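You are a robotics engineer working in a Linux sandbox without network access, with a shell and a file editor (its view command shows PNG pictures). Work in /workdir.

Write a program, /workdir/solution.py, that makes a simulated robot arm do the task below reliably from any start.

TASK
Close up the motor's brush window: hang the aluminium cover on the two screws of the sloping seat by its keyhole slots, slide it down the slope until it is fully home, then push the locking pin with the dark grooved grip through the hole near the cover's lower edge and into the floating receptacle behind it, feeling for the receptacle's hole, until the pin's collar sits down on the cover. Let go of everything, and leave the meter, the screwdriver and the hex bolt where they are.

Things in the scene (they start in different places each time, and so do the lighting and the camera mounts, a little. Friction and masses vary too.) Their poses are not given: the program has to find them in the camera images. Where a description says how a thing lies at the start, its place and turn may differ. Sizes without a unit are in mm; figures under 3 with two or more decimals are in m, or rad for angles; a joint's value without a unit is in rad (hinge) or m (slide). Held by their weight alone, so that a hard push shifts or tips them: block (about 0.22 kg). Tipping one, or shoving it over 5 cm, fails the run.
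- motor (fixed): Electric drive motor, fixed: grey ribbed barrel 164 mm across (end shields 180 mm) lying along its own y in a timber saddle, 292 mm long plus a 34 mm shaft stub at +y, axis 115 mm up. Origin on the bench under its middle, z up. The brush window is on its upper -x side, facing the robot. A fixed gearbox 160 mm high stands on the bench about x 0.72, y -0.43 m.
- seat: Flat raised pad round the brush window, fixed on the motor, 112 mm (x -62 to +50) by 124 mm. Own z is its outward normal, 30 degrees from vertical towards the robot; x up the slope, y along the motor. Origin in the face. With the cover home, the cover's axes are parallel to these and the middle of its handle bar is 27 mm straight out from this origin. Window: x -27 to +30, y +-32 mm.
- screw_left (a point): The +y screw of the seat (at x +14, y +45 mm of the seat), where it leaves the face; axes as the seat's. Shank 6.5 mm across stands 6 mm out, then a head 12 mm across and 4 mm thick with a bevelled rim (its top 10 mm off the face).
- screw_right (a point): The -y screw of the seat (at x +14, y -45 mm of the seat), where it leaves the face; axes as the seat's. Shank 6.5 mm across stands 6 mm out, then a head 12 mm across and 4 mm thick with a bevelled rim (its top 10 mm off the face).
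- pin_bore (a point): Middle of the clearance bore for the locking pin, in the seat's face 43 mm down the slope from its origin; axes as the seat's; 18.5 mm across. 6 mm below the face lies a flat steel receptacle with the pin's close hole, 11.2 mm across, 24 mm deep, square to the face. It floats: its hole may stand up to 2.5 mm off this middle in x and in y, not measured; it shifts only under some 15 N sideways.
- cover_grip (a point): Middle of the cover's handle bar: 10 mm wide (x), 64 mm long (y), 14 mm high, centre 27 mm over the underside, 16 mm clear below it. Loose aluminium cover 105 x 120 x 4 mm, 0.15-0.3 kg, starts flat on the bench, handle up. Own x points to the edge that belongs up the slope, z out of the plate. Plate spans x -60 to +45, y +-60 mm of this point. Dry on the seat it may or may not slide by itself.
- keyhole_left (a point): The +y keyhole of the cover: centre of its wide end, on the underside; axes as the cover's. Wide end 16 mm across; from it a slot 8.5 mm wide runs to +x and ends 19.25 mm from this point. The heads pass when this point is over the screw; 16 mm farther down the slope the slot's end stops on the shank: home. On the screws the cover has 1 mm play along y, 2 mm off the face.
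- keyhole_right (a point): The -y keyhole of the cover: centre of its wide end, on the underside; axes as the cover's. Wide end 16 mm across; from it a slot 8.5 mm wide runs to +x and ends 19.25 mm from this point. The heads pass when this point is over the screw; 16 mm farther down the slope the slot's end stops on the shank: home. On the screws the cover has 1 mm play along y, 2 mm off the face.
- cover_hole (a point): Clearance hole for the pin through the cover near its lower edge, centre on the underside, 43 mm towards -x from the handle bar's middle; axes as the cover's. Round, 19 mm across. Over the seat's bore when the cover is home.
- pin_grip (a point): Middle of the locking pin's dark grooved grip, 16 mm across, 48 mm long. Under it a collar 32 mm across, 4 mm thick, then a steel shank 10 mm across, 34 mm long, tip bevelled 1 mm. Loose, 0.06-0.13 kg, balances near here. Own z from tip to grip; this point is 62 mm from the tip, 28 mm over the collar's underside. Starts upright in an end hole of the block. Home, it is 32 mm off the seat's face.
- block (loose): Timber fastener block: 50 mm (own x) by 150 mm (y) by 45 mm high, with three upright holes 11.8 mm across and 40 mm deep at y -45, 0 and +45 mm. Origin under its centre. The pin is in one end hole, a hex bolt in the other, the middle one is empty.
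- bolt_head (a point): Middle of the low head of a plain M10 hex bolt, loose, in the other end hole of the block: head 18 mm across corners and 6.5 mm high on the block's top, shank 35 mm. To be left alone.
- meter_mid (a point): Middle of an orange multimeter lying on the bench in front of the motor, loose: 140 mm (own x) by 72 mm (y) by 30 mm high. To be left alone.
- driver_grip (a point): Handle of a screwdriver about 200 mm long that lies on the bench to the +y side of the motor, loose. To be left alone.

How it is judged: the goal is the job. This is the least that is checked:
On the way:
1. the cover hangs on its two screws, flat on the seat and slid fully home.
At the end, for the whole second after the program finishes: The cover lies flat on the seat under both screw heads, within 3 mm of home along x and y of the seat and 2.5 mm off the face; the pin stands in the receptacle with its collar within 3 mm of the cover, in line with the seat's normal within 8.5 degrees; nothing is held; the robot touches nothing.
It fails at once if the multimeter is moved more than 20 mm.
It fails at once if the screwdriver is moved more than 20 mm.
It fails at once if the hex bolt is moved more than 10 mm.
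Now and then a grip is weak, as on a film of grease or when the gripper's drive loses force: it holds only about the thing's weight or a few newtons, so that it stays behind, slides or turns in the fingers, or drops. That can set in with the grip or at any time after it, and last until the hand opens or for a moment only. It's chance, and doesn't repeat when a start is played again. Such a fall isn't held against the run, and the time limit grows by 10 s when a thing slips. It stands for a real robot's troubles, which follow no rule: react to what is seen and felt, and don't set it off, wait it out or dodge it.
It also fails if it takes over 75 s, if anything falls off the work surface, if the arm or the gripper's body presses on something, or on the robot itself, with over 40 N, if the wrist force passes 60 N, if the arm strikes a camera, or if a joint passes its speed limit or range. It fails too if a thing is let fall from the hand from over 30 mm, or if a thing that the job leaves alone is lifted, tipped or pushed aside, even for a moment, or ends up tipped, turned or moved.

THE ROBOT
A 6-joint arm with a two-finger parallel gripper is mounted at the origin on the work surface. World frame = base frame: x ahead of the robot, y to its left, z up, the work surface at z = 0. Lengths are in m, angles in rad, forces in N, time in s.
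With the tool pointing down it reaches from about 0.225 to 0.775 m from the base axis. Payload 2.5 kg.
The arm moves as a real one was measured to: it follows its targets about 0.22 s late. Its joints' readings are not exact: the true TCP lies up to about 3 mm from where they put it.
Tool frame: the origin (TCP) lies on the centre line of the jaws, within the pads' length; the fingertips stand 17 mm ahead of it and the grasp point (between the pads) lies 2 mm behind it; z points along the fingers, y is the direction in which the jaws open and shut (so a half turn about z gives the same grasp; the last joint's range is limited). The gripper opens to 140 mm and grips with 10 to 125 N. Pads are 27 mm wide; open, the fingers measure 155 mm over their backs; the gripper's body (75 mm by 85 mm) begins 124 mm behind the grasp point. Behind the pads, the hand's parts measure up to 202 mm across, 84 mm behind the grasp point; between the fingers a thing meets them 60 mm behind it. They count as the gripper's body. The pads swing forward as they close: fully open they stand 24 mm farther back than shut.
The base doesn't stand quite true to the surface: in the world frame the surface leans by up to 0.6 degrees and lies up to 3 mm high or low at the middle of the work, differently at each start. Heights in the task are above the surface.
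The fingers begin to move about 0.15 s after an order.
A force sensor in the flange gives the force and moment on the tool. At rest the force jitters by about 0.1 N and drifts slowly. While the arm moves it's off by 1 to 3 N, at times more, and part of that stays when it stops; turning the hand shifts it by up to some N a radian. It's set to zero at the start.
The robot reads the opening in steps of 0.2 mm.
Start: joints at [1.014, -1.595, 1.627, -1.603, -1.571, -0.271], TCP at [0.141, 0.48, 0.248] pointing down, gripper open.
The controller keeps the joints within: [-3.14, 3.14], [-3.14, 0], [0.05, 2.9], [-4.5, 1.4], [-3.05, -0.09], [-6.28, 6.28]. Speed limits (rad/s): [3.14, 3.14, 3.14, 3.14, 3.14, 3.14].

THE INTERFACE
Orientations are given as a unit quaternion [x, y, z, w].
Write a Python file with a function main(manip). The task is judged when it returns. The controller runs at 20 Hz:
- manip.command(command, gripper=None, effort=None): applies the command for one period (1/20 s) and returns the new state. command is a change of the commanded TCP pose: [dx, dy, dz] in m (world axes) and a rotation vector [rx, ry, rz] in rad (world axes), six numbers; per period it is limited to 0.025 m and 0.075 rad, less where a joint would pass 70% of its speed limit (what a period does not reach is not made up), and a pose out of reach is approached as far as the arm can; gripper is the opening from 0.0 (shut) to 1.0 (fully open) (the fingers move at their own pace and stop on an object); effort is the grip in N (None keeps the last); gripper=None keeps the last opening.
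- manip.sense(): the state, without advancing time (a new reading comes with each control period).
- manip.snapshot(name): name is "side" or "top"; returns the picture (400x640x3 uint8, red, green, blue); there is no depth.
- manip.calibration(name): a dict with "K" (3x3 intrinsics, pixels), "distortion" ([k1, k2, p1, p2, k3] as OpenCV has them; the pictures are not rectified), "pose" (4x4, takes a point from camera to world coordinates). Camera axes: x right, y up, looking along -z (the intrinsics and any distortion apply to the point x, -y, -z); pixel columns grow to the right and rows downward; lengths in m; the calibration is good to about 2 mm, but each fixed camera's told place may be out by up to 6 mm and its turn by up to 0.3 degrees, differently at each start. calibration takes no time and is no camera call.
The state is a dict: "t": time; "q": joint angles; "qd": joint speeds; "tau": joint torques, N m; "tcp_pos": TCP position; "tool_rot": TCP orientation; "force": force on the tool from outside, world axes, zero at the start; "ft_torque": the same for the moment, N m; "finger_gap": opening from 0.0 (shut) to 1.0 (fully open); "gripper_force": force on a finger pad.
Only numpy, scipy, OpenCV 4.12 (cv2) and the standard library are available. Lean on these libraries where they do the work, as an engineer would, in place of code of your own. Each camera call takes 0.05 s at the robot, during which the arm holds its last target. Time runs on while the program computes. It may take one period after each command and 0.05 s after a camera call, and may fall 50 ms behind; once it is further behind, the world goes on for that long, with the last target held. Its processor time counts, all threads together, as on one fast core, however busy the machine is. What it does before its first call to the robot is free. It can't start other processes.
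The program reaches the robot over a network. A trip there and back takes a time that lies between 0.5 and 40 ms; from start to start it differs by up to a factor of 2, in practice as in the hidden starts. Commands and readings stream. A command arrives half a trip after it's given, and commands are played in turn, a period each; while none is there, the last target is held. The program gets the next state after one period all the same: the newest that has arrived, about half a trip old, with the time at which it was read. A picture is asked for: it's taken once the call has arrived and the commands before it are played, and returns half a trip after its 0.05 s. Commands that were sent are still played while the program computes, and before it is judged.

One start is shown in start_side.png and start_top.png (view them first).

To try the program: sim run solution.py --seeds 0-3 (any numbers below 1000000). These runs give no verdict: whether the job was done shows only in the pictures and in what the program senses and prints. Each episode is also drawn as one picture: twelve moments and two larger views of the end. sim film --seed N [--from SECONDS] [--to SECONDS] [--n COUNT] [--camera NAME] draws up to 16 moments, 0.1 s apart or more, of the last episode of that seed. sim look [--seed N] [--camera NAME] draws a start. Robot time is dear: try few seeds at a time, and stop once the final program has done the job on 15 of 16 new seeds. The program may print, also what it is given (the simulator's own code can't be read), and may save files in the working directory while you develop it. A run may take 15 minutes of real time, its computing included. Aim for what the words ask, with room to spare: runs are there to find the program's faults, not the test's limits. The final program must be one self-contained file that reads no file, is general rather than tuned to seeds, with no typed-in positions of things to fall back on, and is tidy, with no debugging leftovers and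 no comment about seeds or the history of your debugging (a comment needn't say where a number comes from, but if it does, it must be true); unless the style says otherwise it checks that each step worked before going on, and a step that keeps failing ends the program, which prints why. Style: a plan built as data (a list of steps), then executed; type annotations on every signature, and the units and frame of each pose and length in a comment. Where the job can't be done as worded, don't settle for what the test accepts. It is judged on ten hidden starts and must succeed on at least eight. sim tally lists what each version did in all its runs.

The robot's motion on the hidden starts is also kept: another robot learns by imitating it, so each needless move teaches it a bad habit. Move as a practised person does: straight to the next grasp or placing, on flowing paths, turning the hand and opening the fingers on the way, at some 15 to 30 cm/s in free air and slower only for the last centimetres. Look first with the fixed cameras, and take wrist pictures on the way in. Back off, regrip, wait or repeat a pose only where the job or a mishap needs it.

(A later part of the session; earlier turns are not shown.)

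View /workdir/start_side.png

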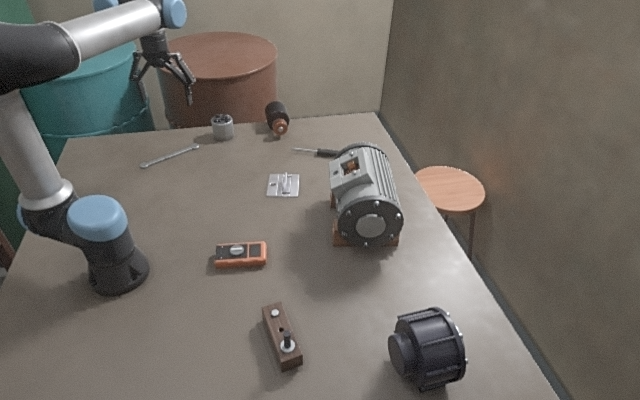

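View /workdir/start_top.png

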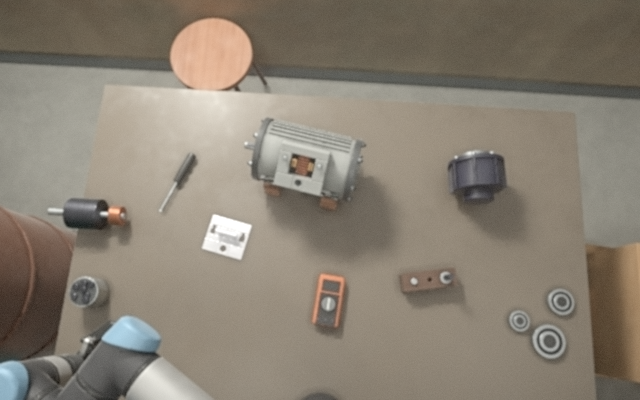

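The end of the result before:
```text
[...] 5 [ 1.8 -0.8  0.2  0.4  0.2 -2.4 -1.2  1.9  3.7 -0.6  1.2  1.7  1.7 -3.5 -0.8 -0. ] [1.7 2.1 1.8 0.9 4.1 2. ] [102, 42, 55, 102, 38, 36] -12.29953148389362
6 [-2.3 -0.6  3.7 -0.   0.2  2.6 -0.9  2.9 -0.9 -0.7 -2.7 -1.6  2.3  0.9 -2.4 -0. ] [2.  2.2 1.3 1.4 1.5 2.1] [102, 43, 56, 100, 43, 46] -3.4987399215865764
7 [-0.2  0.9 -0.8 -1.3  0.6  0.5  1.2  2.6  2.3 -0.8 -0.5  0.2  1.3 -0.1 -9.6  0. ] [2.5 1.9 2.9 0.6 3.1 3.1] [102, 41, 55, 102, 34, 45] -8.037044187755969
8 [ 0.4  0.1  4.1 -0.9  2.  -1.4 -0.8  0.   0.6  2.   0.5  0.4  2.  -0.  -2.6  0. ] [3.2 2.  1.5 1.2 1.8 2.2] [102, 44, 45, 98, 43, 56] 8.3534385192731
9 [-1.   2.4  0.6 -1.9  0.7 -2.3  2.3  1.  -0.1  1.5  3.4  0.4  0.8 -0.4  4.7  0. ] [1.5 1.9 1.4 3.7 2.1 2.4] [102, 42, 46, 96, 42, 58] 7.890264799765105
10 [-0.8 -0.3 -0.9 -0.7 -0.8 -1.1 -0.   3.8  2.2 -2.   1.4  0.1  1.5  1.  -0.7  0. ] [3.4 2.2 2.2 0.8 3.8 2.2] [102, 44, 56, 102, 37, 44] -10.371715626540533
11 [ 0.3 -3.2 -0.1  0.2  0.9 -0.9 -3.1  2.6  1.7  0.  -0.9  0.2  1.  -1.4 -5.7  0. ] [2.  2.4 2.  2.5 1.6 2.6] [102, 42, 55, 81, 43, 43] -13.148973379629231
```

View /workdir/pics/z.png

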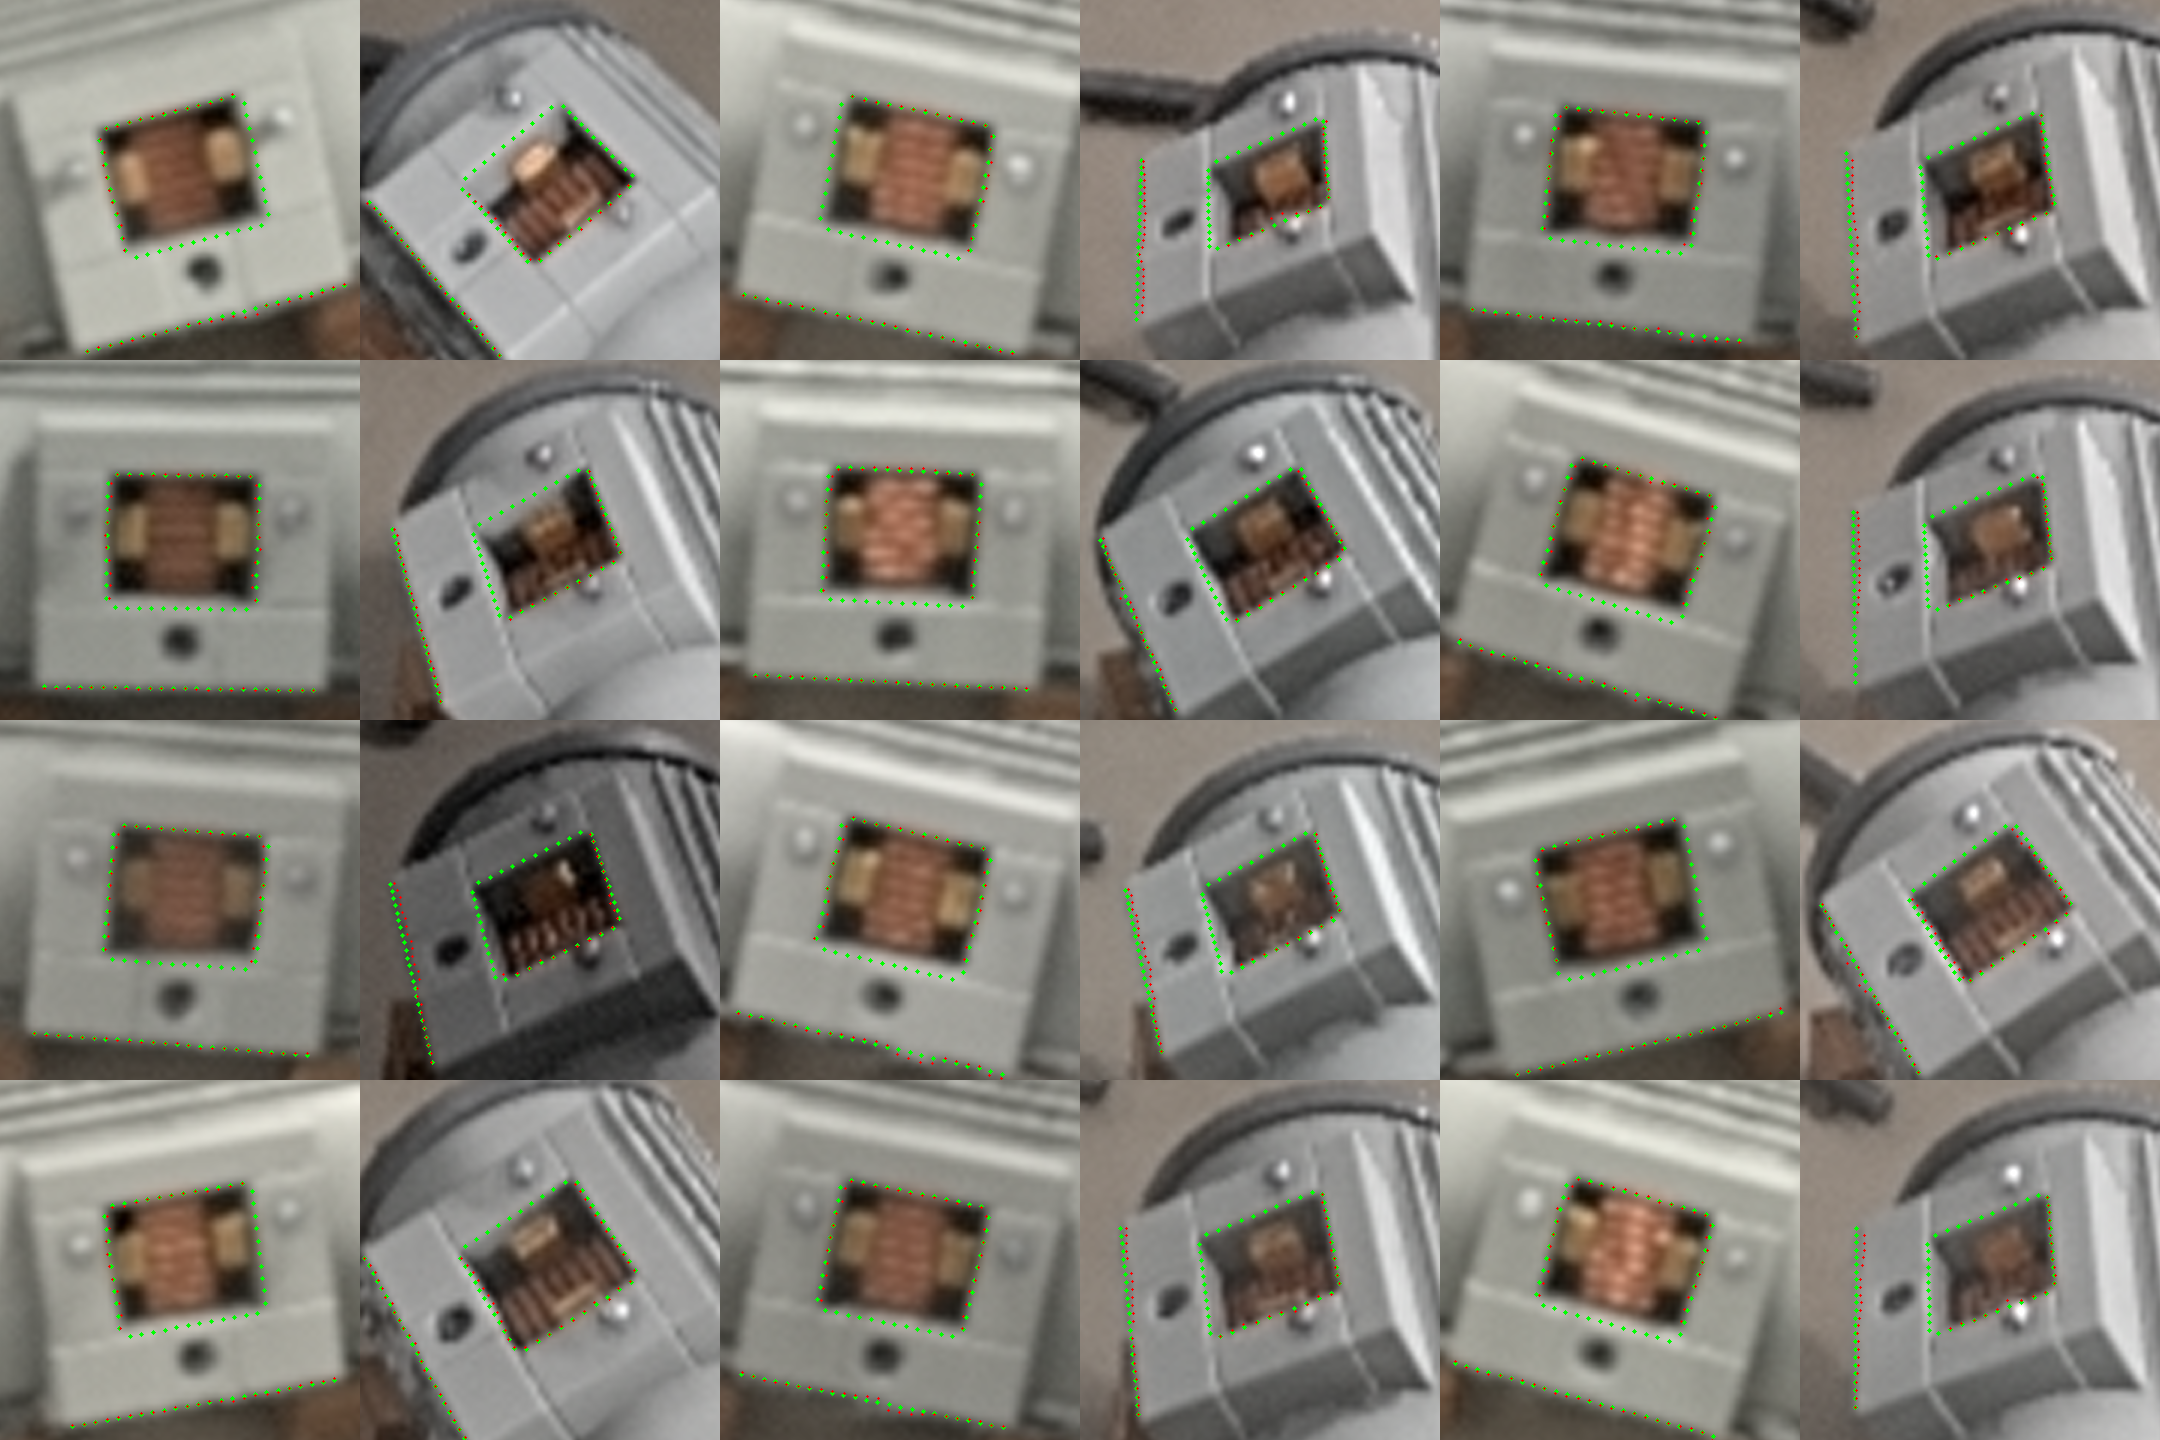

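```bash
cd /workdir; cat > solution.py <<'E'
"""Hang the cover on the motor's seat, slide it home and lock it with the pin.

Units are m, rad, N and s; the shapes of the parts are written in mm and say so.
A pose is a 4x4 matrix that takes points from a thing's own frame to the world (base) frame.
"""
from __future__ import annotations

from collections import deque
from dataclasses import dataclass, field
from typing import Any, Callable, Sequence

import cv2
import numpy as np
from scipy.interpolate import BPoly
from scipy.ndimage import gaussian_filter1d, map_coordinates
from scipy.optimize import least_squares
from scipy.spatial.transform import Rotation

cv2.setNumThreads(1)

Array = np.ndarray
MM = 1e-3                       # m
PERIOD = 0.05                   # s
UP = np.array([0.0, 0.0, 1.0])  # world

SEAT_HEIGHT = 208.5 * MM        # seat origin over the bench
SEAT_SLOPE = np.radians(30)     # seat normal from the vertical
SLIDE = 16 * MM                 # along seat x, from keyholes over the screws to home
BORE_X = -43 * MM               # along seat x
BLOCK_TOP = 45 * MM             # over the bench
COVER_HOLD = 30 * MM            # TCP over the cover's underside
PIN_HOLD = 31 * MM              # TCP over the collar's underside
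PIN_SHANK = 34 * MM             # from the collar's underside to the tip
PLATE = 4 * MM                  # the cover's thickness


class StepFailed(Exception):
    """A step's check did not pass; the message says why."""


# ---------------------------------------------------------------- geometry

def pose(position: Sequence[float] = (0, 0, 0), rotvec: Sequence[float] = (0, 0, 0)) -> Array:
    """Pose from a position (m) and a rotation vector (rad), both in the parent frame."""
    matrix = np.eye(4)
    matrix[:3, :3] = cv2.Rodrigues(np.array(rotvec, float))[0]
    matrix[:3, 3] = position
    return matrix


def place(frame: Array, points: Any) -> Array:
    """Points (m) given in `frame`, expressed in its parent frame."""
    return np.asarray(points) @ frame[:3, :3].T + frame[:3, 3]


def facing(frame: Array) -> Rotation:
    """Tool orientation (world) that points down the frame's z with the jaws along its x."""
    return Rotation.from_matrix(np.c_[frame[:3, 1], frame[:3, 0], -frame[:3, 2]])


# ---------------------------------------------------------------- cameras

class Camera:
    """A fixed camera; `frame` is its pose in the world, with OpenCV's axes."""

    def __init__(self, manip: Any, name: str) -> None:
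        calibration = manip.calibration(name)
        self.manip, self.name = manip, name
        self.matrix = np.array(calibration["K"], float)
        self.distortion = np.array(calibration["distortion"], float)
        self.told = np.array(calibration["pose"]) @ np.diag([1.0, -1.0, -1.0, 1.0])
        self.frame = self.told

    def shoot(self, count: int = 1) -> Array:
        """The mean of `count` RGB pictures."""
        return np.mean([self.manip.snapshot(self.name) for _ in range(count)], 0, np.float32)

    def project(self, points: Array) -> Array:
        """Pixels (column, row) of world points (m)."""
        local = (points - self.frame[:3, 3]) @ self.frame[:3, :3]
        x, y = local[..., 0] / local[..., 2], local[..., 1] / local[..., 2]
        k1, k2, p1, p2, k3 = self.distortion
        r2 = x * x + y * y
        radial = 1 + r2 * (k1 + r2 * (k2 + r2 * k3))
        bent = np.stack([x * radial + 2 * p1 * x * y + p2 * (r2 + 2 * x * x),
                         y * radial + 2 * p2 * x * y + p1 * (r2 + 2 * y * y)], -1)
        return bent @ self.matrix[:2, :2].T + self.matrix[:2, 2]


def sample(grey: Array, pixels: Array) -> Array:
    """Interpolated grey levels at pixels (column, row)."""
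    return map_coordinates(grey, [pixels[..., 1], pixels[..., 0]], order=1, mode="nearest")


# ---------------------------------------------------------------- coarse search in a plan view

CELL = 4 * MM                                   # plan view's pixel
PLAN_X = np.arange(0.12, 0.88, CELL)            # world x (m) of its columns: the arm's reach
PLAN_Y = np.arange(-0.62, 0.62, CELL)           # world y (m) of its rows
BENCH_RGB = (135, 125, 112)
Shape = tuple[Array, tuple[int, int, int]]      # polygon (mm, own frame) and its RGB colour


def rectangle(x0: float, x1: float, y0: float, y1: float) -> Array:
    """Polygon (mm, own frame)."""
    return np.array([[x0, y0], [x1, y0], [x1, y1], [x0, y1]], float)


def disc(x: float, y: float, radius: float) -> Array:
    """Polygon (mm, own frame)."""
    angle = np.linspace(0, 2 * np.pi, 20, endpoint=False)
    return np.c_[x + radius * np.cos(angle), y + radius * np.sin(angle)]


def shade_and_redness(rgb: Array) -> Array:
    """Two channels: log brightness, and a redness that shadows do not change."""
    log = np.log(rgb.astype(np.float32) + 8)
    return np.dstack([log.mean(2), 4 * (log[..., 0] - log[..., 1])])


class Sketch:
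    """How a thing looks from above, as templates for a range of yaws."""

    def __init__(self, name: str, ground: tuple[int, int, int], half_size: float,
                 shapes: list[Shape], yaws: Array, channels: list[int], pass_mark: float) -> None:
        """`half_size` is in mm, `yaws` (about world z) in degrees."""
        self.name, self.channels, self.pass_mark = name, channels, pass_mark
        self.yaws = np.radians(yaws)
        self.half = int(half_size * MM / CELL)
        size, fine = 2 * self.half + 1, 4
        self.templates = []
        for yaw in self.yaws:
            canvas = np.full((size * fine, size * fine, 3), ground, np.uint8)
            for polygon, colour in shapes:
                cells = polygon @ pose(rotvec=yaw * UP)[:2, :2].T * MM / CELL + size / 2
                cv2.fillPoly(canvas, [np.int32(np.round(cells * fine * 16 - 8))], colour, shift=4)
            small = cv2.resize(canvas, (size, size), interpolation=cv2.INTER_AREA)
            self.templates.append(np.ascontiguousarray(shade_and_redness(small)[..., channels]))

    def find(self, camera: Camera, rgb: Array, height: float) -> Array:
        """World x, y (m) and yaw (rad) of the best match in the plane z = `height` (m)."""
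        x, y = np.meshgrid(PLAN_X, PLAN_Y)
        pixels = np.float32(camera.project(np.dstack([x, y, np.full_like(x, height)])))
        view = cv2.remap(rgb, pixels, None, cv2.INTER_LINEAR, borderMode=cv2.BORDER_REPLICATE)
        view = np.ascontiguousarray(shade_and_redness(view)[..., self.channels])
        peaks = [cv2.minMaxLoc(cv2.matchTemplate(view, template, cv2.TM_CCOEFF_NORMED))
                 for template in self.templates]
        best = int(np.argmax([peak[1] for peak in peaks]))
        _, score, _, (column, row) = peaks[best]
        if score < self.pass_mark:
            raise StepFailed(f"the {self.name} is not to be seen (best match {score:.2f})")
        return np.array([PLAN_X[column + self.half], PLAN_Y[row + self.half], self.yaws[best]])


COVER_SKETCH = Sketch(
    "cover", BENCH_RGB, 80,
    [(rectangle(-60, 45, -60, 60), (205, 205, 205)), (disc(-43, 0, 9.5), (110, 100, 90))]
    + [(part, (120, 110, 100)) for y in (-45, 45)
       for part in (disc(-2, y, 8), rectangle(-2, 17, y - 4, y + 4))],
    np.arange(-180, 180, 7.5), [0, 1], 0.65)
BLOCK_SKETCH = Sketch(  # own +y points to the pin
    "block", BENCH_RGB, 92,
    [(rectangle(-25, 25, -75, 75), (120, 85, 70)),
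     (disc(0, 45, 16), (170, 170, 170)), (disc(0, -45, 9), (170, 170, 170))],
    np.arange(-180, 180, 7.5), [1], 0.6)
SEAT_SKETCH = Sketch(
    "seat", (175, 175, 170), 56,
    [(rectangle(-27, 30, -32, 32), (45, 40, 35)), (rectangle(-25, 26, -16, 16), (135, 80, 55)),
     (rectangle(-10, 12, -28, 28), (150, 95, 60)), (disc(-43, 0, 8), (60, 60, 60))],
    np.arange(-45, 46, 5), [0, 1], 0.65)


# ---------------------------------------------------------------- fine fit on edges
# An outline has a row for each edge point: the point (m), the direction to the edge's dark
# side, and 1 if a wall below the edge spoils it when it faces the camera; all in the own frame.

def straight(start: tuple[float, float], end: tuple[float, float], z: float,
             dark: tuple[float, float], walled: bool = False) -> Array:
    """Outline of a straight edge (mm, own frame)."""
    length = float(np.hypot(*np.subtract(end, start)))
    share = np.linspace(4 / length, 1 - 4 / length, int(length / 5))[:, None]
    xy = (start + share * np.subtract(end, start)) * MM
    return np.c_[xy, np.tile([z * MM, *dark, 0, walled], (len(xy), 1))]


def frame_edges(x0: float, x1: float, y0: float, y1: float, z: float, hole: bool) -> list[Array]:
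    """Outlines of the four sides (mm, own frame) of a bright plate, or of a dark hole."""
    out = -1 if hole else 1
    return [straight((x0, y0), (x0, y1), z, (-out, 0), hole), straight((x1, y0), (x1, y1), z, (out, 0), hole),
            straight((x0, y0), (x1, y0), z, (0, -out), hole), straight((x0, y1), (x1, y1), z, (0, out), hole)]


def ring(x: float, y: float, z: float, radius: float, hole: bool) -> Array:
    """Outline of a bright disc, or of a dark hole (mm, own frame)."""
    angle = np.linspace(0, 2 * np.pi, int(1.6 * radius), endpoint=False)
    out = np.c_[np.cos(angle), np.sin(angle), 0 * angle]
    return np.c_[(out * radius + (x, y, z)) * MM, -out if hole else out, 0 * angle]


COVER_SIDES = frame_edges(-60, 45, -60, 60, 3, False)
COVER_OUTLINE = np.vstack([*COVER_SIDES, ring(-43, 0, 3, 9.5, True)])
BLOCK_OUTLINE = np.vstack([ring(0, 45, 48, 16, False), ring(0, 0, 45, 5.9, True), ring(0, -45, 50, 8.4, False)])
SEAT_OUTLINE = np.vstack([*frame_edges(-27, 30, -32, 32, 0, True), straight((-62, -62), (-62, 62), 0, (-1, 0))])


def in_picture(camera: Camera, frame: Array, outline: Array) -> tuple[Array, Array]:
    """An outline's pixels and their unit normals to the dark side, for a thing posed at `frame`."""
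    points, dark = outline[:, :3], outline[:, 3:6]
    pixels = camera.project(place(frame, points))
    along = camera.project(place(frame, points + np.cross(UP, dark) * MM)) - pixels
    across = camera.project(place(frame, points + dark * MM)) - pixels
    normals = along[:, ::-1] * (-1, 1) / np.linalg.norm(along, axis=1, keepdims=True)
    return pixels, normals * np.sign(np.sum(normals * across, 1, keepdims=True))


@dataclass
class Edges:
    """Edge points of one thing as one camera saw them."""
    camera: Camera
    points: Array   # m, own frame
    pixels: Array
    normals: Array
    weights: Array

    def misfit(self, frame: Array) -> Array:
        """Robust residuals for the thing posed at `frame`; a unit is half a pixel."""
        gap = np.sum((self.camera.project(place(frame, self.points)) - self.pixels) * self.normals, 1)
        gap *= 2 * self.weights
        return gap / (1 + gap ** 2) ** 0.25


def trace(camera: Camera, grey: Array, frame: Array, outline: Array, reach: float,
          shift: Any = 0.0) -> Edges:
    """Find the edges within `reach` pixels of where the pose, and a pixel `shift`, put them."""
    sight = place(np.linalg.inv(frame), camera.frame[:3, 3])
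    outline = outline[outline[:, 6] * (outline[:, 3:6] @ sight) < 0.08 * np.linalg.norm(sight)]
    pixels, normals = in_picture(camera, frame, outline)
    pixels += shift
    steps = np.arange(-reach - 1, reach + 1.01, 0.25)
    profile = sample(grey, pixels[:, None] + steps[:, None] * normals[:, None])
    fall = -4 * gaussian_filter1d(profile, 2.4, order=1) / (profile.mean(1, keepdims=True) + 10)
    peak = np.argmax(fall[:, 4:-4], 1) + 4
    before, top, after = (fall[np.arange(len(peak)), peak + k] for k in (-1, 0, 1))
    offset = steps[peak] + 0.125 * (before - after) / np.minimum(before - 2 * top + after, -1e-9)
    seen = (top > 0.05) & (top >= before) & (top >= after)
    return Edges(camera, outline[seen, :3], (pixels + offset[:, None] * normals)[seen],
                 normals[seen], np.minimum(top[seen] / 0.15, 1))


def best_shift(camera: Camera, grey: Array, things: list[tuple[Array, Array]], reach: int) -> Array:
    """The pixel shift that lays the (pose, outline) pairs best on the picture's edges."""
    shifts = np.mgrid[-reach:reach + 1, -reach:reach + 1].reshape(2, -1).T[:, None]
    score = 0.0
    for frame, outline in things:
        pixels, normals = in_picture(camera, frame, outline)
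        light, dark = sample(grey, pixels + shifts - normals), sample(grey, pixels + shifts + normals)
        score += np.clip((light - dark) / (light + dark + 20), -0.15, 0.15).mean(1)
    return shifts[np.argmax(score), 0]


def on_bench(bench: Array, spot: Array) -> Array:
    """Pose of a thing standing on the bench (a pose) at x, y (m) and yaw (rad)."""
    return bench @ pose((spot[0], spot[1], 0), spot[2] * UP)


@dataclass
class Scene:
    """Poses in the world, as the cameras have it."""
    bench: Array
    cover: Array    # origin on the underside, below the middle of the handle
    block: Array
    seat: Array


def fit_scene(top: Camera, side: Camera, pictures: list[Array]) -> Scene:
    """Fit the things, the bench's lean and both cameras' mounting errors together."""
    cameras, outlines = (top, side), (COVER_OUTLINE, BLOCK_OUTLINE, SEAT_OUTLINE)
    greys = [picture.mean(2) for picture in pictures]
    spots = np.array([COVER_SKETCH.find(top, pictures[0], PLATE), BLOCK_SKETCH.find(top, pictures[0], BLOCK_TOP),
                      SEAT_SKETCH.find(top, pictures[0], SEAT_HEIGHT)])
    middle = np.r_[spots[:, :2].mean(0), 0]
    # Expected spread (m, rad) of each camera's shift and turn, the bench's height and lean, and the spots.
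    spread = np.r_[([3 * MM] * 3 + [0.002] * 3) * 2, 2 * MM, 0.005, 0.005, [0.1] * 9]

    def unpack(unknowns: Array) -> list[Array]:
        values = unknowns * spread
        top.frame = top.told @ pose(values[0:3], values[3:6])
        side.frame = side.told @ pose(values[6:9], values[9:12])
        bench = pose(middle + values[12] * UP, (*values[13:15], 0)) @ pose(-middle)
        cover, block, motor = (on_bench(bench, spot) for spot in spots + values[15:].reshape(3, 3))
        return [cover, block, motor @ pose(SEAT_HEIGHT * UP, (0, -SEAT_SLOPE, 0)), bench]

    def misfit(unknowns: Array, found: list[tuple[int, Edges]]) -> Array:
        frames = unpack(unknowns)
        return np.concatenate([unknowns, *(edges.misfit(frames[thing]) for thing, edges in found)])

    unknowns = np.zeros(len(spread))
    for turn, reach in enumerate((3, 2, 2, 1.5, 1.25)):
        things = list(zip(unpack(unknowns), outlines))
        shifts = [0.0, best_shift(side, greys[1], things, 8) if turn == 1 else 0.0]
        found = [(index, trace(cameras[k], greys[k], *thing, reach, shifts[k]))
                 for k in range(2 if turn else 1) for index, thing in enumerate(things)]
        unknowns = least_squares(misfit, unknowns, args=(found,), x_scale="jac", max_nfev=5).x
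    cover, block, seat, bench = unpack(unknowns)
    return Scene(bench, cover, block, seat)


# ---------------------------------------------------------------- the arm

CRUISE = 0.28           # m/s in free air
ACCELERATION = 0.6      # m/s^2
TURN_RATE = 0.8         # rad/s, mean
JAW_SPAN = 140 * MM     # gap when fully open
GRIP = 60.0             # N
TOUCH = 3.0             # N, counts as contact
LEAN = 0.5 * MM         # target's lead over a blocked TCP; the arm answers with some 8 N
YIELD = 0.018 * MM      # sideways give, per N and period


class Arm:
    """Streams TCP targets; `target` (m) and `aim` are the commanded pose in the world."""

    def __init__(self, manip: Any) -> None:
        self.manip = manip
        self.state = manip.sense()
        self.target = self.position.copy()
        self.aim = Rotation.from_quat(self.state["tool_rot"])
        self.forces: deque[Array] = deque([self.state["force"]], maxlen=4)
        self.bias = np.zeros(3)
        self.held: str | None = None

    @property
    def position(self) -> Array:
        """Measured TCP position (m, world)."""
        return np.asarray(self.state["tcp_pos"])

    @property
    def force(self) -> Array:
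        """Force on the tool (N, world) since the last tare."""
        return self.state["force"] - self.bias

    @property
    def gap(self) -> float:
        """Opening of the jaws (m)."""
        return self.state["finger_gap"] * JAW_SPAN

    def tare(self) -> None:
        self.bias = np.mean(self.forces, 0)

    def step(self, target: Array | None = None, aim: Rotation | None = None, gap: float | None = None) -> None:
        """One period towards a TCP position (m, world), orientation and jaw gap (m)."""
        target = self.target if target is None else target
        aim = self.aim if aim is None else aim
        change = np.r_[target - self.target, (aim * self.aim.inv()).as_rotvec()]
        self.state = self.manip.command(change, None if gap is None else gap / JAW_SPAN, GRIP)
        self.target, self.aim = np.array(target), aim
        self.forces.append(self.state["force"])
        if self.held and self.gap < 3 * MM:
            lost, self.held = self.held, None
            raise StepFailed(f"the {lost} slipped out of the fingers")

    def settle(self, within: float) -> None:
        """Let the arm catch up to `within` (m) of its target."""
        for _ in range(14):
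            if np.linalg.norm(self.position - self.target) < within:
                return
            self.step()

    def fly(self, via: list[Array], aim: Rotation, lead: Array | None = None, gap: float | None = None,
            end_speed: float = 0.0) -> None:
        """Go straight by `lead`, then on along the Bezier curve with control points `via` (m, world).

        The hand turns to `aim` and the jaws go to `gap` (m) along the curve."""
        start = self.target if lead is None else self.target + lead
        path = np.vstack([self.target, BPoly(np.array([start, *via])[:, None], [0, 1])(np.linspace(0, 1, 120))])
        run = np.r_[0, np.cumsum(np.linalg.norm(np.diff(path, axis=0), axis=1) + 1e-9)]
        first_aim, turn = self.aim, (aim * self.aim.inv()).as_rotvec()
        turning = 0.8 * (run[-1] - run[1])
        cruise = min(CRUISE, TURN_RATE * turning / max(np.linalg.norm(turn), 1e-3))
        done, speed = 0.0, 0.0
        while done < run[-1]:
            braking = np.sqrt(end_speed ** 2 + 2 * ACCELERATION * (run[-1] - done)) - ACCELERATION * PERIOD / 2
            speed = max(min(speed + ACCELERATION * PERIOD, cruise, braking), 0.005)
            done = min(done + speed * PERIOD, run[-1])
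            share = np.clip((done - run[1]) / turning, 0, 1)
            self.step(np.array([np.interp(done, run, axis) for axis in path.T]),
                      Rotation.from_rotvec(turn * share ** 2 * (3 - 2 * share)) * first_aim,
                      gap if done > run[1] else None)

    def grasp(self, name: str, width: float) -> None:
        """Close on a thing `width` (m) across and check that it is there."""
        self.settle(6 * MM)
        for _ in range(25):
            before = self.gap
            self.step(gap=0.0)
            if abs(before - self.gap) < 0.5 * MM and self.gap < width + 4 * MM:
                break
        if not width - 5 * MM < self.gap < width + 4 * MM:
            raise StepFailed(f"the jaws stopped at {self.gap / MM:.0f} mm, not on the {name}")
        self.held = name

    def release(self, gap: float) -> None:
        """Open the jaws to `gap` (m)."""
        self.held = None
        for _ in range(15):
            self.step(gap=gap)
            if self.gap > gap - 8 * MM:
                return
        raise StepFailed("the jaws do not open")


class Feeler:
    """Contact moves. Positions (m) and forces (N) are the TCP's, in `frame`, whose z leaves the work."""

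    def __init__(self, arm: Arm, frame: Array) -> None:
        self.arm, self.frame, self.inverse = arm, frame, np.linalg.inv(frame)

    @property
    def position(self) -> Array:
        return place(self.inverse, self.arm.position)

    @property
    def target(self) -> Array:
        return place(self.inverse, self.arm.target)

    @property
    def force(self) -> Array:
        return self.arm.force @ self.frame[:3, :3]

    def step(self, target: Array) -> None:
        self.arm.step(place(self.frame, target))

    def give(self) -> Array:
        """The sideways move (m) that eases the sideways force in this period."""
        sideways = self.force * (1, 1, 0)
        return YIELD * (sideways - np.clip(sideways, -0.7, 0.7))

    def press(self, floor: float, speed: Callable[[float], float]) -> bool:
        """Go down at speed(height) (m/s), giving way sideways. True if blocked above z = `floor`."""
        leaning: deque[float] = deque(maxlen=6)
        for _ in range(200):
            target, height = self.target + self.give(), self.position[2]
            if self.force[2] > TOUCH:
                target[2] = height - LEAN
                leaning.append(height)
                if len(leaning) == leaning.maxlen and leaning[0] - height < 0.1 * MM:
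                    return True
            elif height < floor:
                return False
            else:
                target[2] -= PERIOD * speed(target[2])
            self.step(target)
        return True

    def search(self, centre: Array, pitch: float, radius: float, speed: float, drop: float) -> bool:
        """Rub along a spiral about `centre` (x, y) until the part dips and then goes in by `drop`."""
        level, angle = self.position[2], 0.0
        while (reach := pitch * angle / (2 * np.pi)) < radius:
            angle += speed * PERIOD / np.hypot(reach, pitch / 2)
            goal = centre + reach * np.array([np.cos(angle), np.sin(angle)])
            here = self.position[:2]
            pull = goal - here
            pull *= min(1, (0.22 * speed + 1.2 * MM) / max(np.linalg.norm(pull), 1e-9))
            self.step(np.r_[here + pull, level - LEAN - 0.2 * MM])
            if self.position[2] < level - 0.35 * MM:
                self.step(np.r_[self.position[:2], self.target[2]])
                if not self.press(level - drop, lambda height: 0.008):
                    return True
                level = self.position[2]
        return False


# ---------------------------------------------------------------- the job

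@dataclass
class Job:
    arm: Arm
    top: Camera
    side: Camera
    scene: Scene = field(init=False)
    cover_offset: Array = field(init=False)     # m, cover frame: TCP over the cover's origin
    seat_shift: Array = field(init=False)       # m, seat frame: where the arm found the seat


def survey(job: Job) -> None:
    """Find the cover, the block and the seat."""
    job.scene = fit_scene(job.top, job.side, [job.top.shoot(2), job.side.shoot(2)])


def pick_cover(job: Job) -> None:
    arm, cover = job.arm, job.scene.cover
    goal = place(cover, COVER_HOLD * UP)
    arm.fly([(arm.target + goal) / 2 + 0.08 * UP, goal + 0.17 * UP, goal], facing(cover), gap=45 * MM)
    arm.grasp("cover", 10 * MM)
    job.side.shoot()


def carry_cover(job: Job) -> None:
    arm, seat = job.arm, job.scene.seat
    hover = place(seat, (SLIDE, 0, COVER_HOLD + 25 * MM))
    arm.fly([arm.target + 0.26 * UP, hover + 0.12 * seat[:3, 2], hover], facing(seat), lead=0.02 * UP)
    arm.settle(1 * MM)
    job.side.shoot()
    job.top.shoot()


def hang_cover(job: Job) -> None:
    arm = job.arm
    feel = Feeler(arm, job.scene.seat @ pose(COVER_HOLD * UP))
    arm.tare()

    def speed(height: float) -> float:
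        return 0.03 if height > 15 * MM else 0.012

    if not feel.press(-15 * MM, speed):
        raise StepFailed("no seat was felt under the cover")
    if feel.position[2] > 6 * MM:
        if not feel.search(feel.position[:2], 3.5 * MM, 8 * MM, 0.014, 3 * MM):
            raise StepFailed("the keyholes did not find the screws")
        feel.press(-15 * MM, speed)


def slide_cover(job: Job) -> None:
    arm = job.arm
    feel = Feeler(arm, job.scene.seat @ pose(COVER_HOLD * UP))
    level, start = feel.position[2], feel.position[0]
    stalled: deque[float] = deque(maxlen=4)
    for _ in range(100):
        target, x = feel.target + feel.give() * (0, 1, 0), feel.position[0]
        target[2] = level + 0.2 * MM
        if feel.force[0] > 7:
            target[0] = x - 1.8 * MM
            stalled.append(x)
            if len(stalled) == stalled.maxlen and stalled[0] - x < 0.15 * MM:
                break
        elif x < start - SLIDE - 8 * MM:
            raise StepFailed("the cover slid on without meeting the screws")
        else:
            target[0] -= PERIOD * (0.025 if target[0] > start - 12 * MM else 0.012)
        feel.step(target)
    if start - feel.position[0] < SLIDE - 5 * MM:
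        raise StepFailed("the cover stuck short of home")
    job.seat_shift = np.r_[feel.position[:2], level]
    feel.step(feel.position + (-0.2 * MM, 0, 0.2 * MM))
    arm.release(40 * MM)


def pick_pin(job: Job) -> None:
    arm, scene = job.arm, job.scene
    goal = place(scene.block, (0, 45 * MM, BLOCK_TOP + PIN_HOLD))
    upright = scene.seat @ pose(rotvec=(0, SEAT_SLOPE, 0))
    out = scene.seat[:3, 2]
    arm.fly([arm.target + 0.10 * out, goal + 0.26 * UP, goal], facing(upright), lead=0.03 * out, gap=45 * MM)
    arm.grasp("pin", 16 * MM)
    job.side.shoot()


def pin_frame(job: Job) -> Array:
    """Seat axes, with the origin where the TCP is when the pin is home."""
    return job.scene.seat @ pose(job.seat_shift * (1, 0, 1) + (BORE_X, 0, PLATE + PIN_HOLD))


def carry_pin(job: Job) -> None:
    arm, frame = job.arm, pin_frame(job)
    hover = place(frame, (PIN_SHANK + 16 * MM) * UP)
    arm.fly([arm.target + 0.27 * UP, hover + 0.12 * frame[:3, 2], hover], facing(frame), lead=0.06 * UP)
    arm.settle(1 * MM)
    job.side.shoot()


def insert_pin(job: Job) -> None:
    arm = job.arm
    feel = Feeler(arm, pin_frame(job))
    arm.tare()

    def speed(height: float) -> float:
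        return 0.012 if 21 * MM < height < 28 * MM or height < 4 * MM else 0.03

    for _ in range(3):
        if not feel.press(-16 * MM, speed):
            raise StepFailed("nothing was felt under the pin")
        if feel.position[2] < 8 * MM:
            break
        if not feel.search(feel.position[:2], 2 * MM, 7 * MM, 0.009, 2 * MM):
            raise StepFailed("the pin did not find the receptacle's hole")
    else:
        raise StepFailed("the pin sticks")
    feel.step(feel.position)
    arm.release(36 * MM)


def withdraw(job: Job) -> None:
    arm, out = job.arm, job.scene.seat[:3, 2]
    arm.fly([arm.target + 0.09 * out], arm.aim)
    arm.settle(5 * MM)
    job.side.shoot()
    job.top.shoot()


PLAN = [survey, pick_cover, carry_cover, hang_cover, slide_cover, pick_pin, carry_pin, insert_pin, withdraw]


def main(manip: Any) -> None:
    job = Job(Arm(manip), Camera(manip, "top"), Camera(manip, "side"))
    for step in PLAN:
        try:
            step(job)
        except StepFailed as why:
            print(step.__name__, why)
            return
E
cat > harness.py <<'E'


import pickle as _pk, sys as _sys, time as _time
_main = main
class _Proxy:
    def __init__(s, m): s.m=m; s.log=[]; s.pics=[]; s.job=None
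    def where(s):
        f=_sys._getframe(2); names=[]
        while f and f.f_code.co_name!='main':
            names.append(f.f_code.co_name)
            if 'job' in f.f_locals: s.job=f.f_locals['job']
            f=f.f_back
        return names[::-1]
    def command(s,c,g=None,e=None):
        w=s.where()
        if _HOOK: g,e=_HOOK(s,w,g,e)
        st=s.m.command(c,g,e); s.log.append(dict(st,w=w,cp=s.job.arm.target+c[:3],bias=s.job.arm.bias,g=g)); return st
    def sense(s): return s.m.sense()
    def calibration(s,n): return s.m.calibration(n)
    def snapshot(s,n):
        w=s.where(); a=s.m.sense(); im=s.m.snapshot(n); s.pics.append(dict(w=w,cam=n,im=im,st0=a,st=s.m.sense())); return im
_HOOK=None
def main(m):
    p=_Proxy(m)
    try: _main(p)
    finally:
        j=p.job; sc=j.scene; key='%04d%04d'%(sc.seat[0,3]*1e3,(sc.cover[1,3]+1)*1e3)
        name='runs/%d_%s.pkl'%(_time.time()%1e6,key)
        extra={k:v for k,v in vars(j).items() if isinstance(v,(np.ndarray,float,int))}
        _pk.dump(dict(log=p.log,pics=p.pics,scene=vars(sc),extra=extra,cals={n:m.calibration(n) for n in('top','side')},frames={'top':j.top.frame,'side':j.side.frame}),open(name,'wb'))
        seg=[]
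        for l in p.log:
            k=[w for w in l['w'] if w not in('step','run','execute')]
            k=k[0]+('/search' if 'search' in k else '')
            if not seg or seg[-1][0]!=k: seg.append([k,l['t']])
        print(name,' '.join('%s@%.1f'%tuple(x) for x in seg))
        print({k:np.round(v*1e3,1).tolist() for k,v in extra.items() if np.size(v)<5})
E
mkdir -p runs; cat > go.sh <<'E'
#!/bin/bash
cat solution.py harness.py $2 > dev.py; sim run dev.py --seeds $1
E
chmod +x go.sh; ./go.sh 0-3
```

```text
seed 0: ran (6.7 s, 0.47 s of it while the program computed)
  peaks (forces smoothed over 0.04 s; joint_speed as a share of its limit): {'wrist_N': 8.94, 'joint_speed': 0.38}
  printed:
    carry_cover the cover slipped out of the fingers
    runs/223095_06360753.pkl pick_cover@0.8 carry_cover@4.9
    {}
seed 1: ran (24.22 s, 0.49 s of it while the program computed)
  peaks (forces smoothed over 0.04 s; joint_speed as a share of its limit): {'wrist_N': 37.02, 'joint_speed': 0.31}
  printed:
    runs/223127_06740715.pkl pick_cover@0.8 carry_cover@5.2 hang_cover@8.0 hang_cover/search@9.6 hang_cover@10.7 slide_cover@11.5 pick_pin@13.0 carry_pin@16.1 insert_pin@19.0 withdraw@21.9
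    {'seat_shift': [3.4, 1.4, -2.8]}
seed 2: ran (31.34 s, 0.36 s of it while the program computed)
  peaks (forces smoothed over 0.04 s; joint_speed as a share of its limit): {'wrist_N': 27.59, 'joint_speed': 0.28}
  printed:
    runs/223167_06340727.pkl pick_cover@0.7 carry_cover@5.0 hang_cover@7.6 hang_cover/search@8.6 hang_cover@11.3 slide_cover@12.1 pick_pin@13.9 carry_pin@16.7 insert_pin@19.4 insert_pin/search@25.3 insert_pin@26.8 withdraw@29.0
    {'seat_shift': [-4.6, 3.0, 4.4]}
seed 3: ran (15.77 s, 0.39 s of it while the program computed)
  peaks (forces smoothed over 0.04 s; joint_speed as a share of its limit): {'wrist_N': 19.37, 'joint_speed': 0.3}
  printed:
    carry_pin the pin slipped out of the fingers
    runs/223122_06080743.pkl pick_cover@0.7 carry_cover@4.9 hang_cover@7.6 slide_cover@9.3 pick_pin@11.0 carry_pin@13.9
    {'seat_shift': [-1.0, 0.1, 3.7]}
seed 0 drawn, picture: /workdir/pics/film_18_0.png
seed 1 drawn, picture: /workdir/pics/film_18_1.png
seed 2 drawn, picture: /workdir/pics/film_18_2.png
seed 3 drawn, picture: /workdir/pics/film_18_3.png
4 run
```

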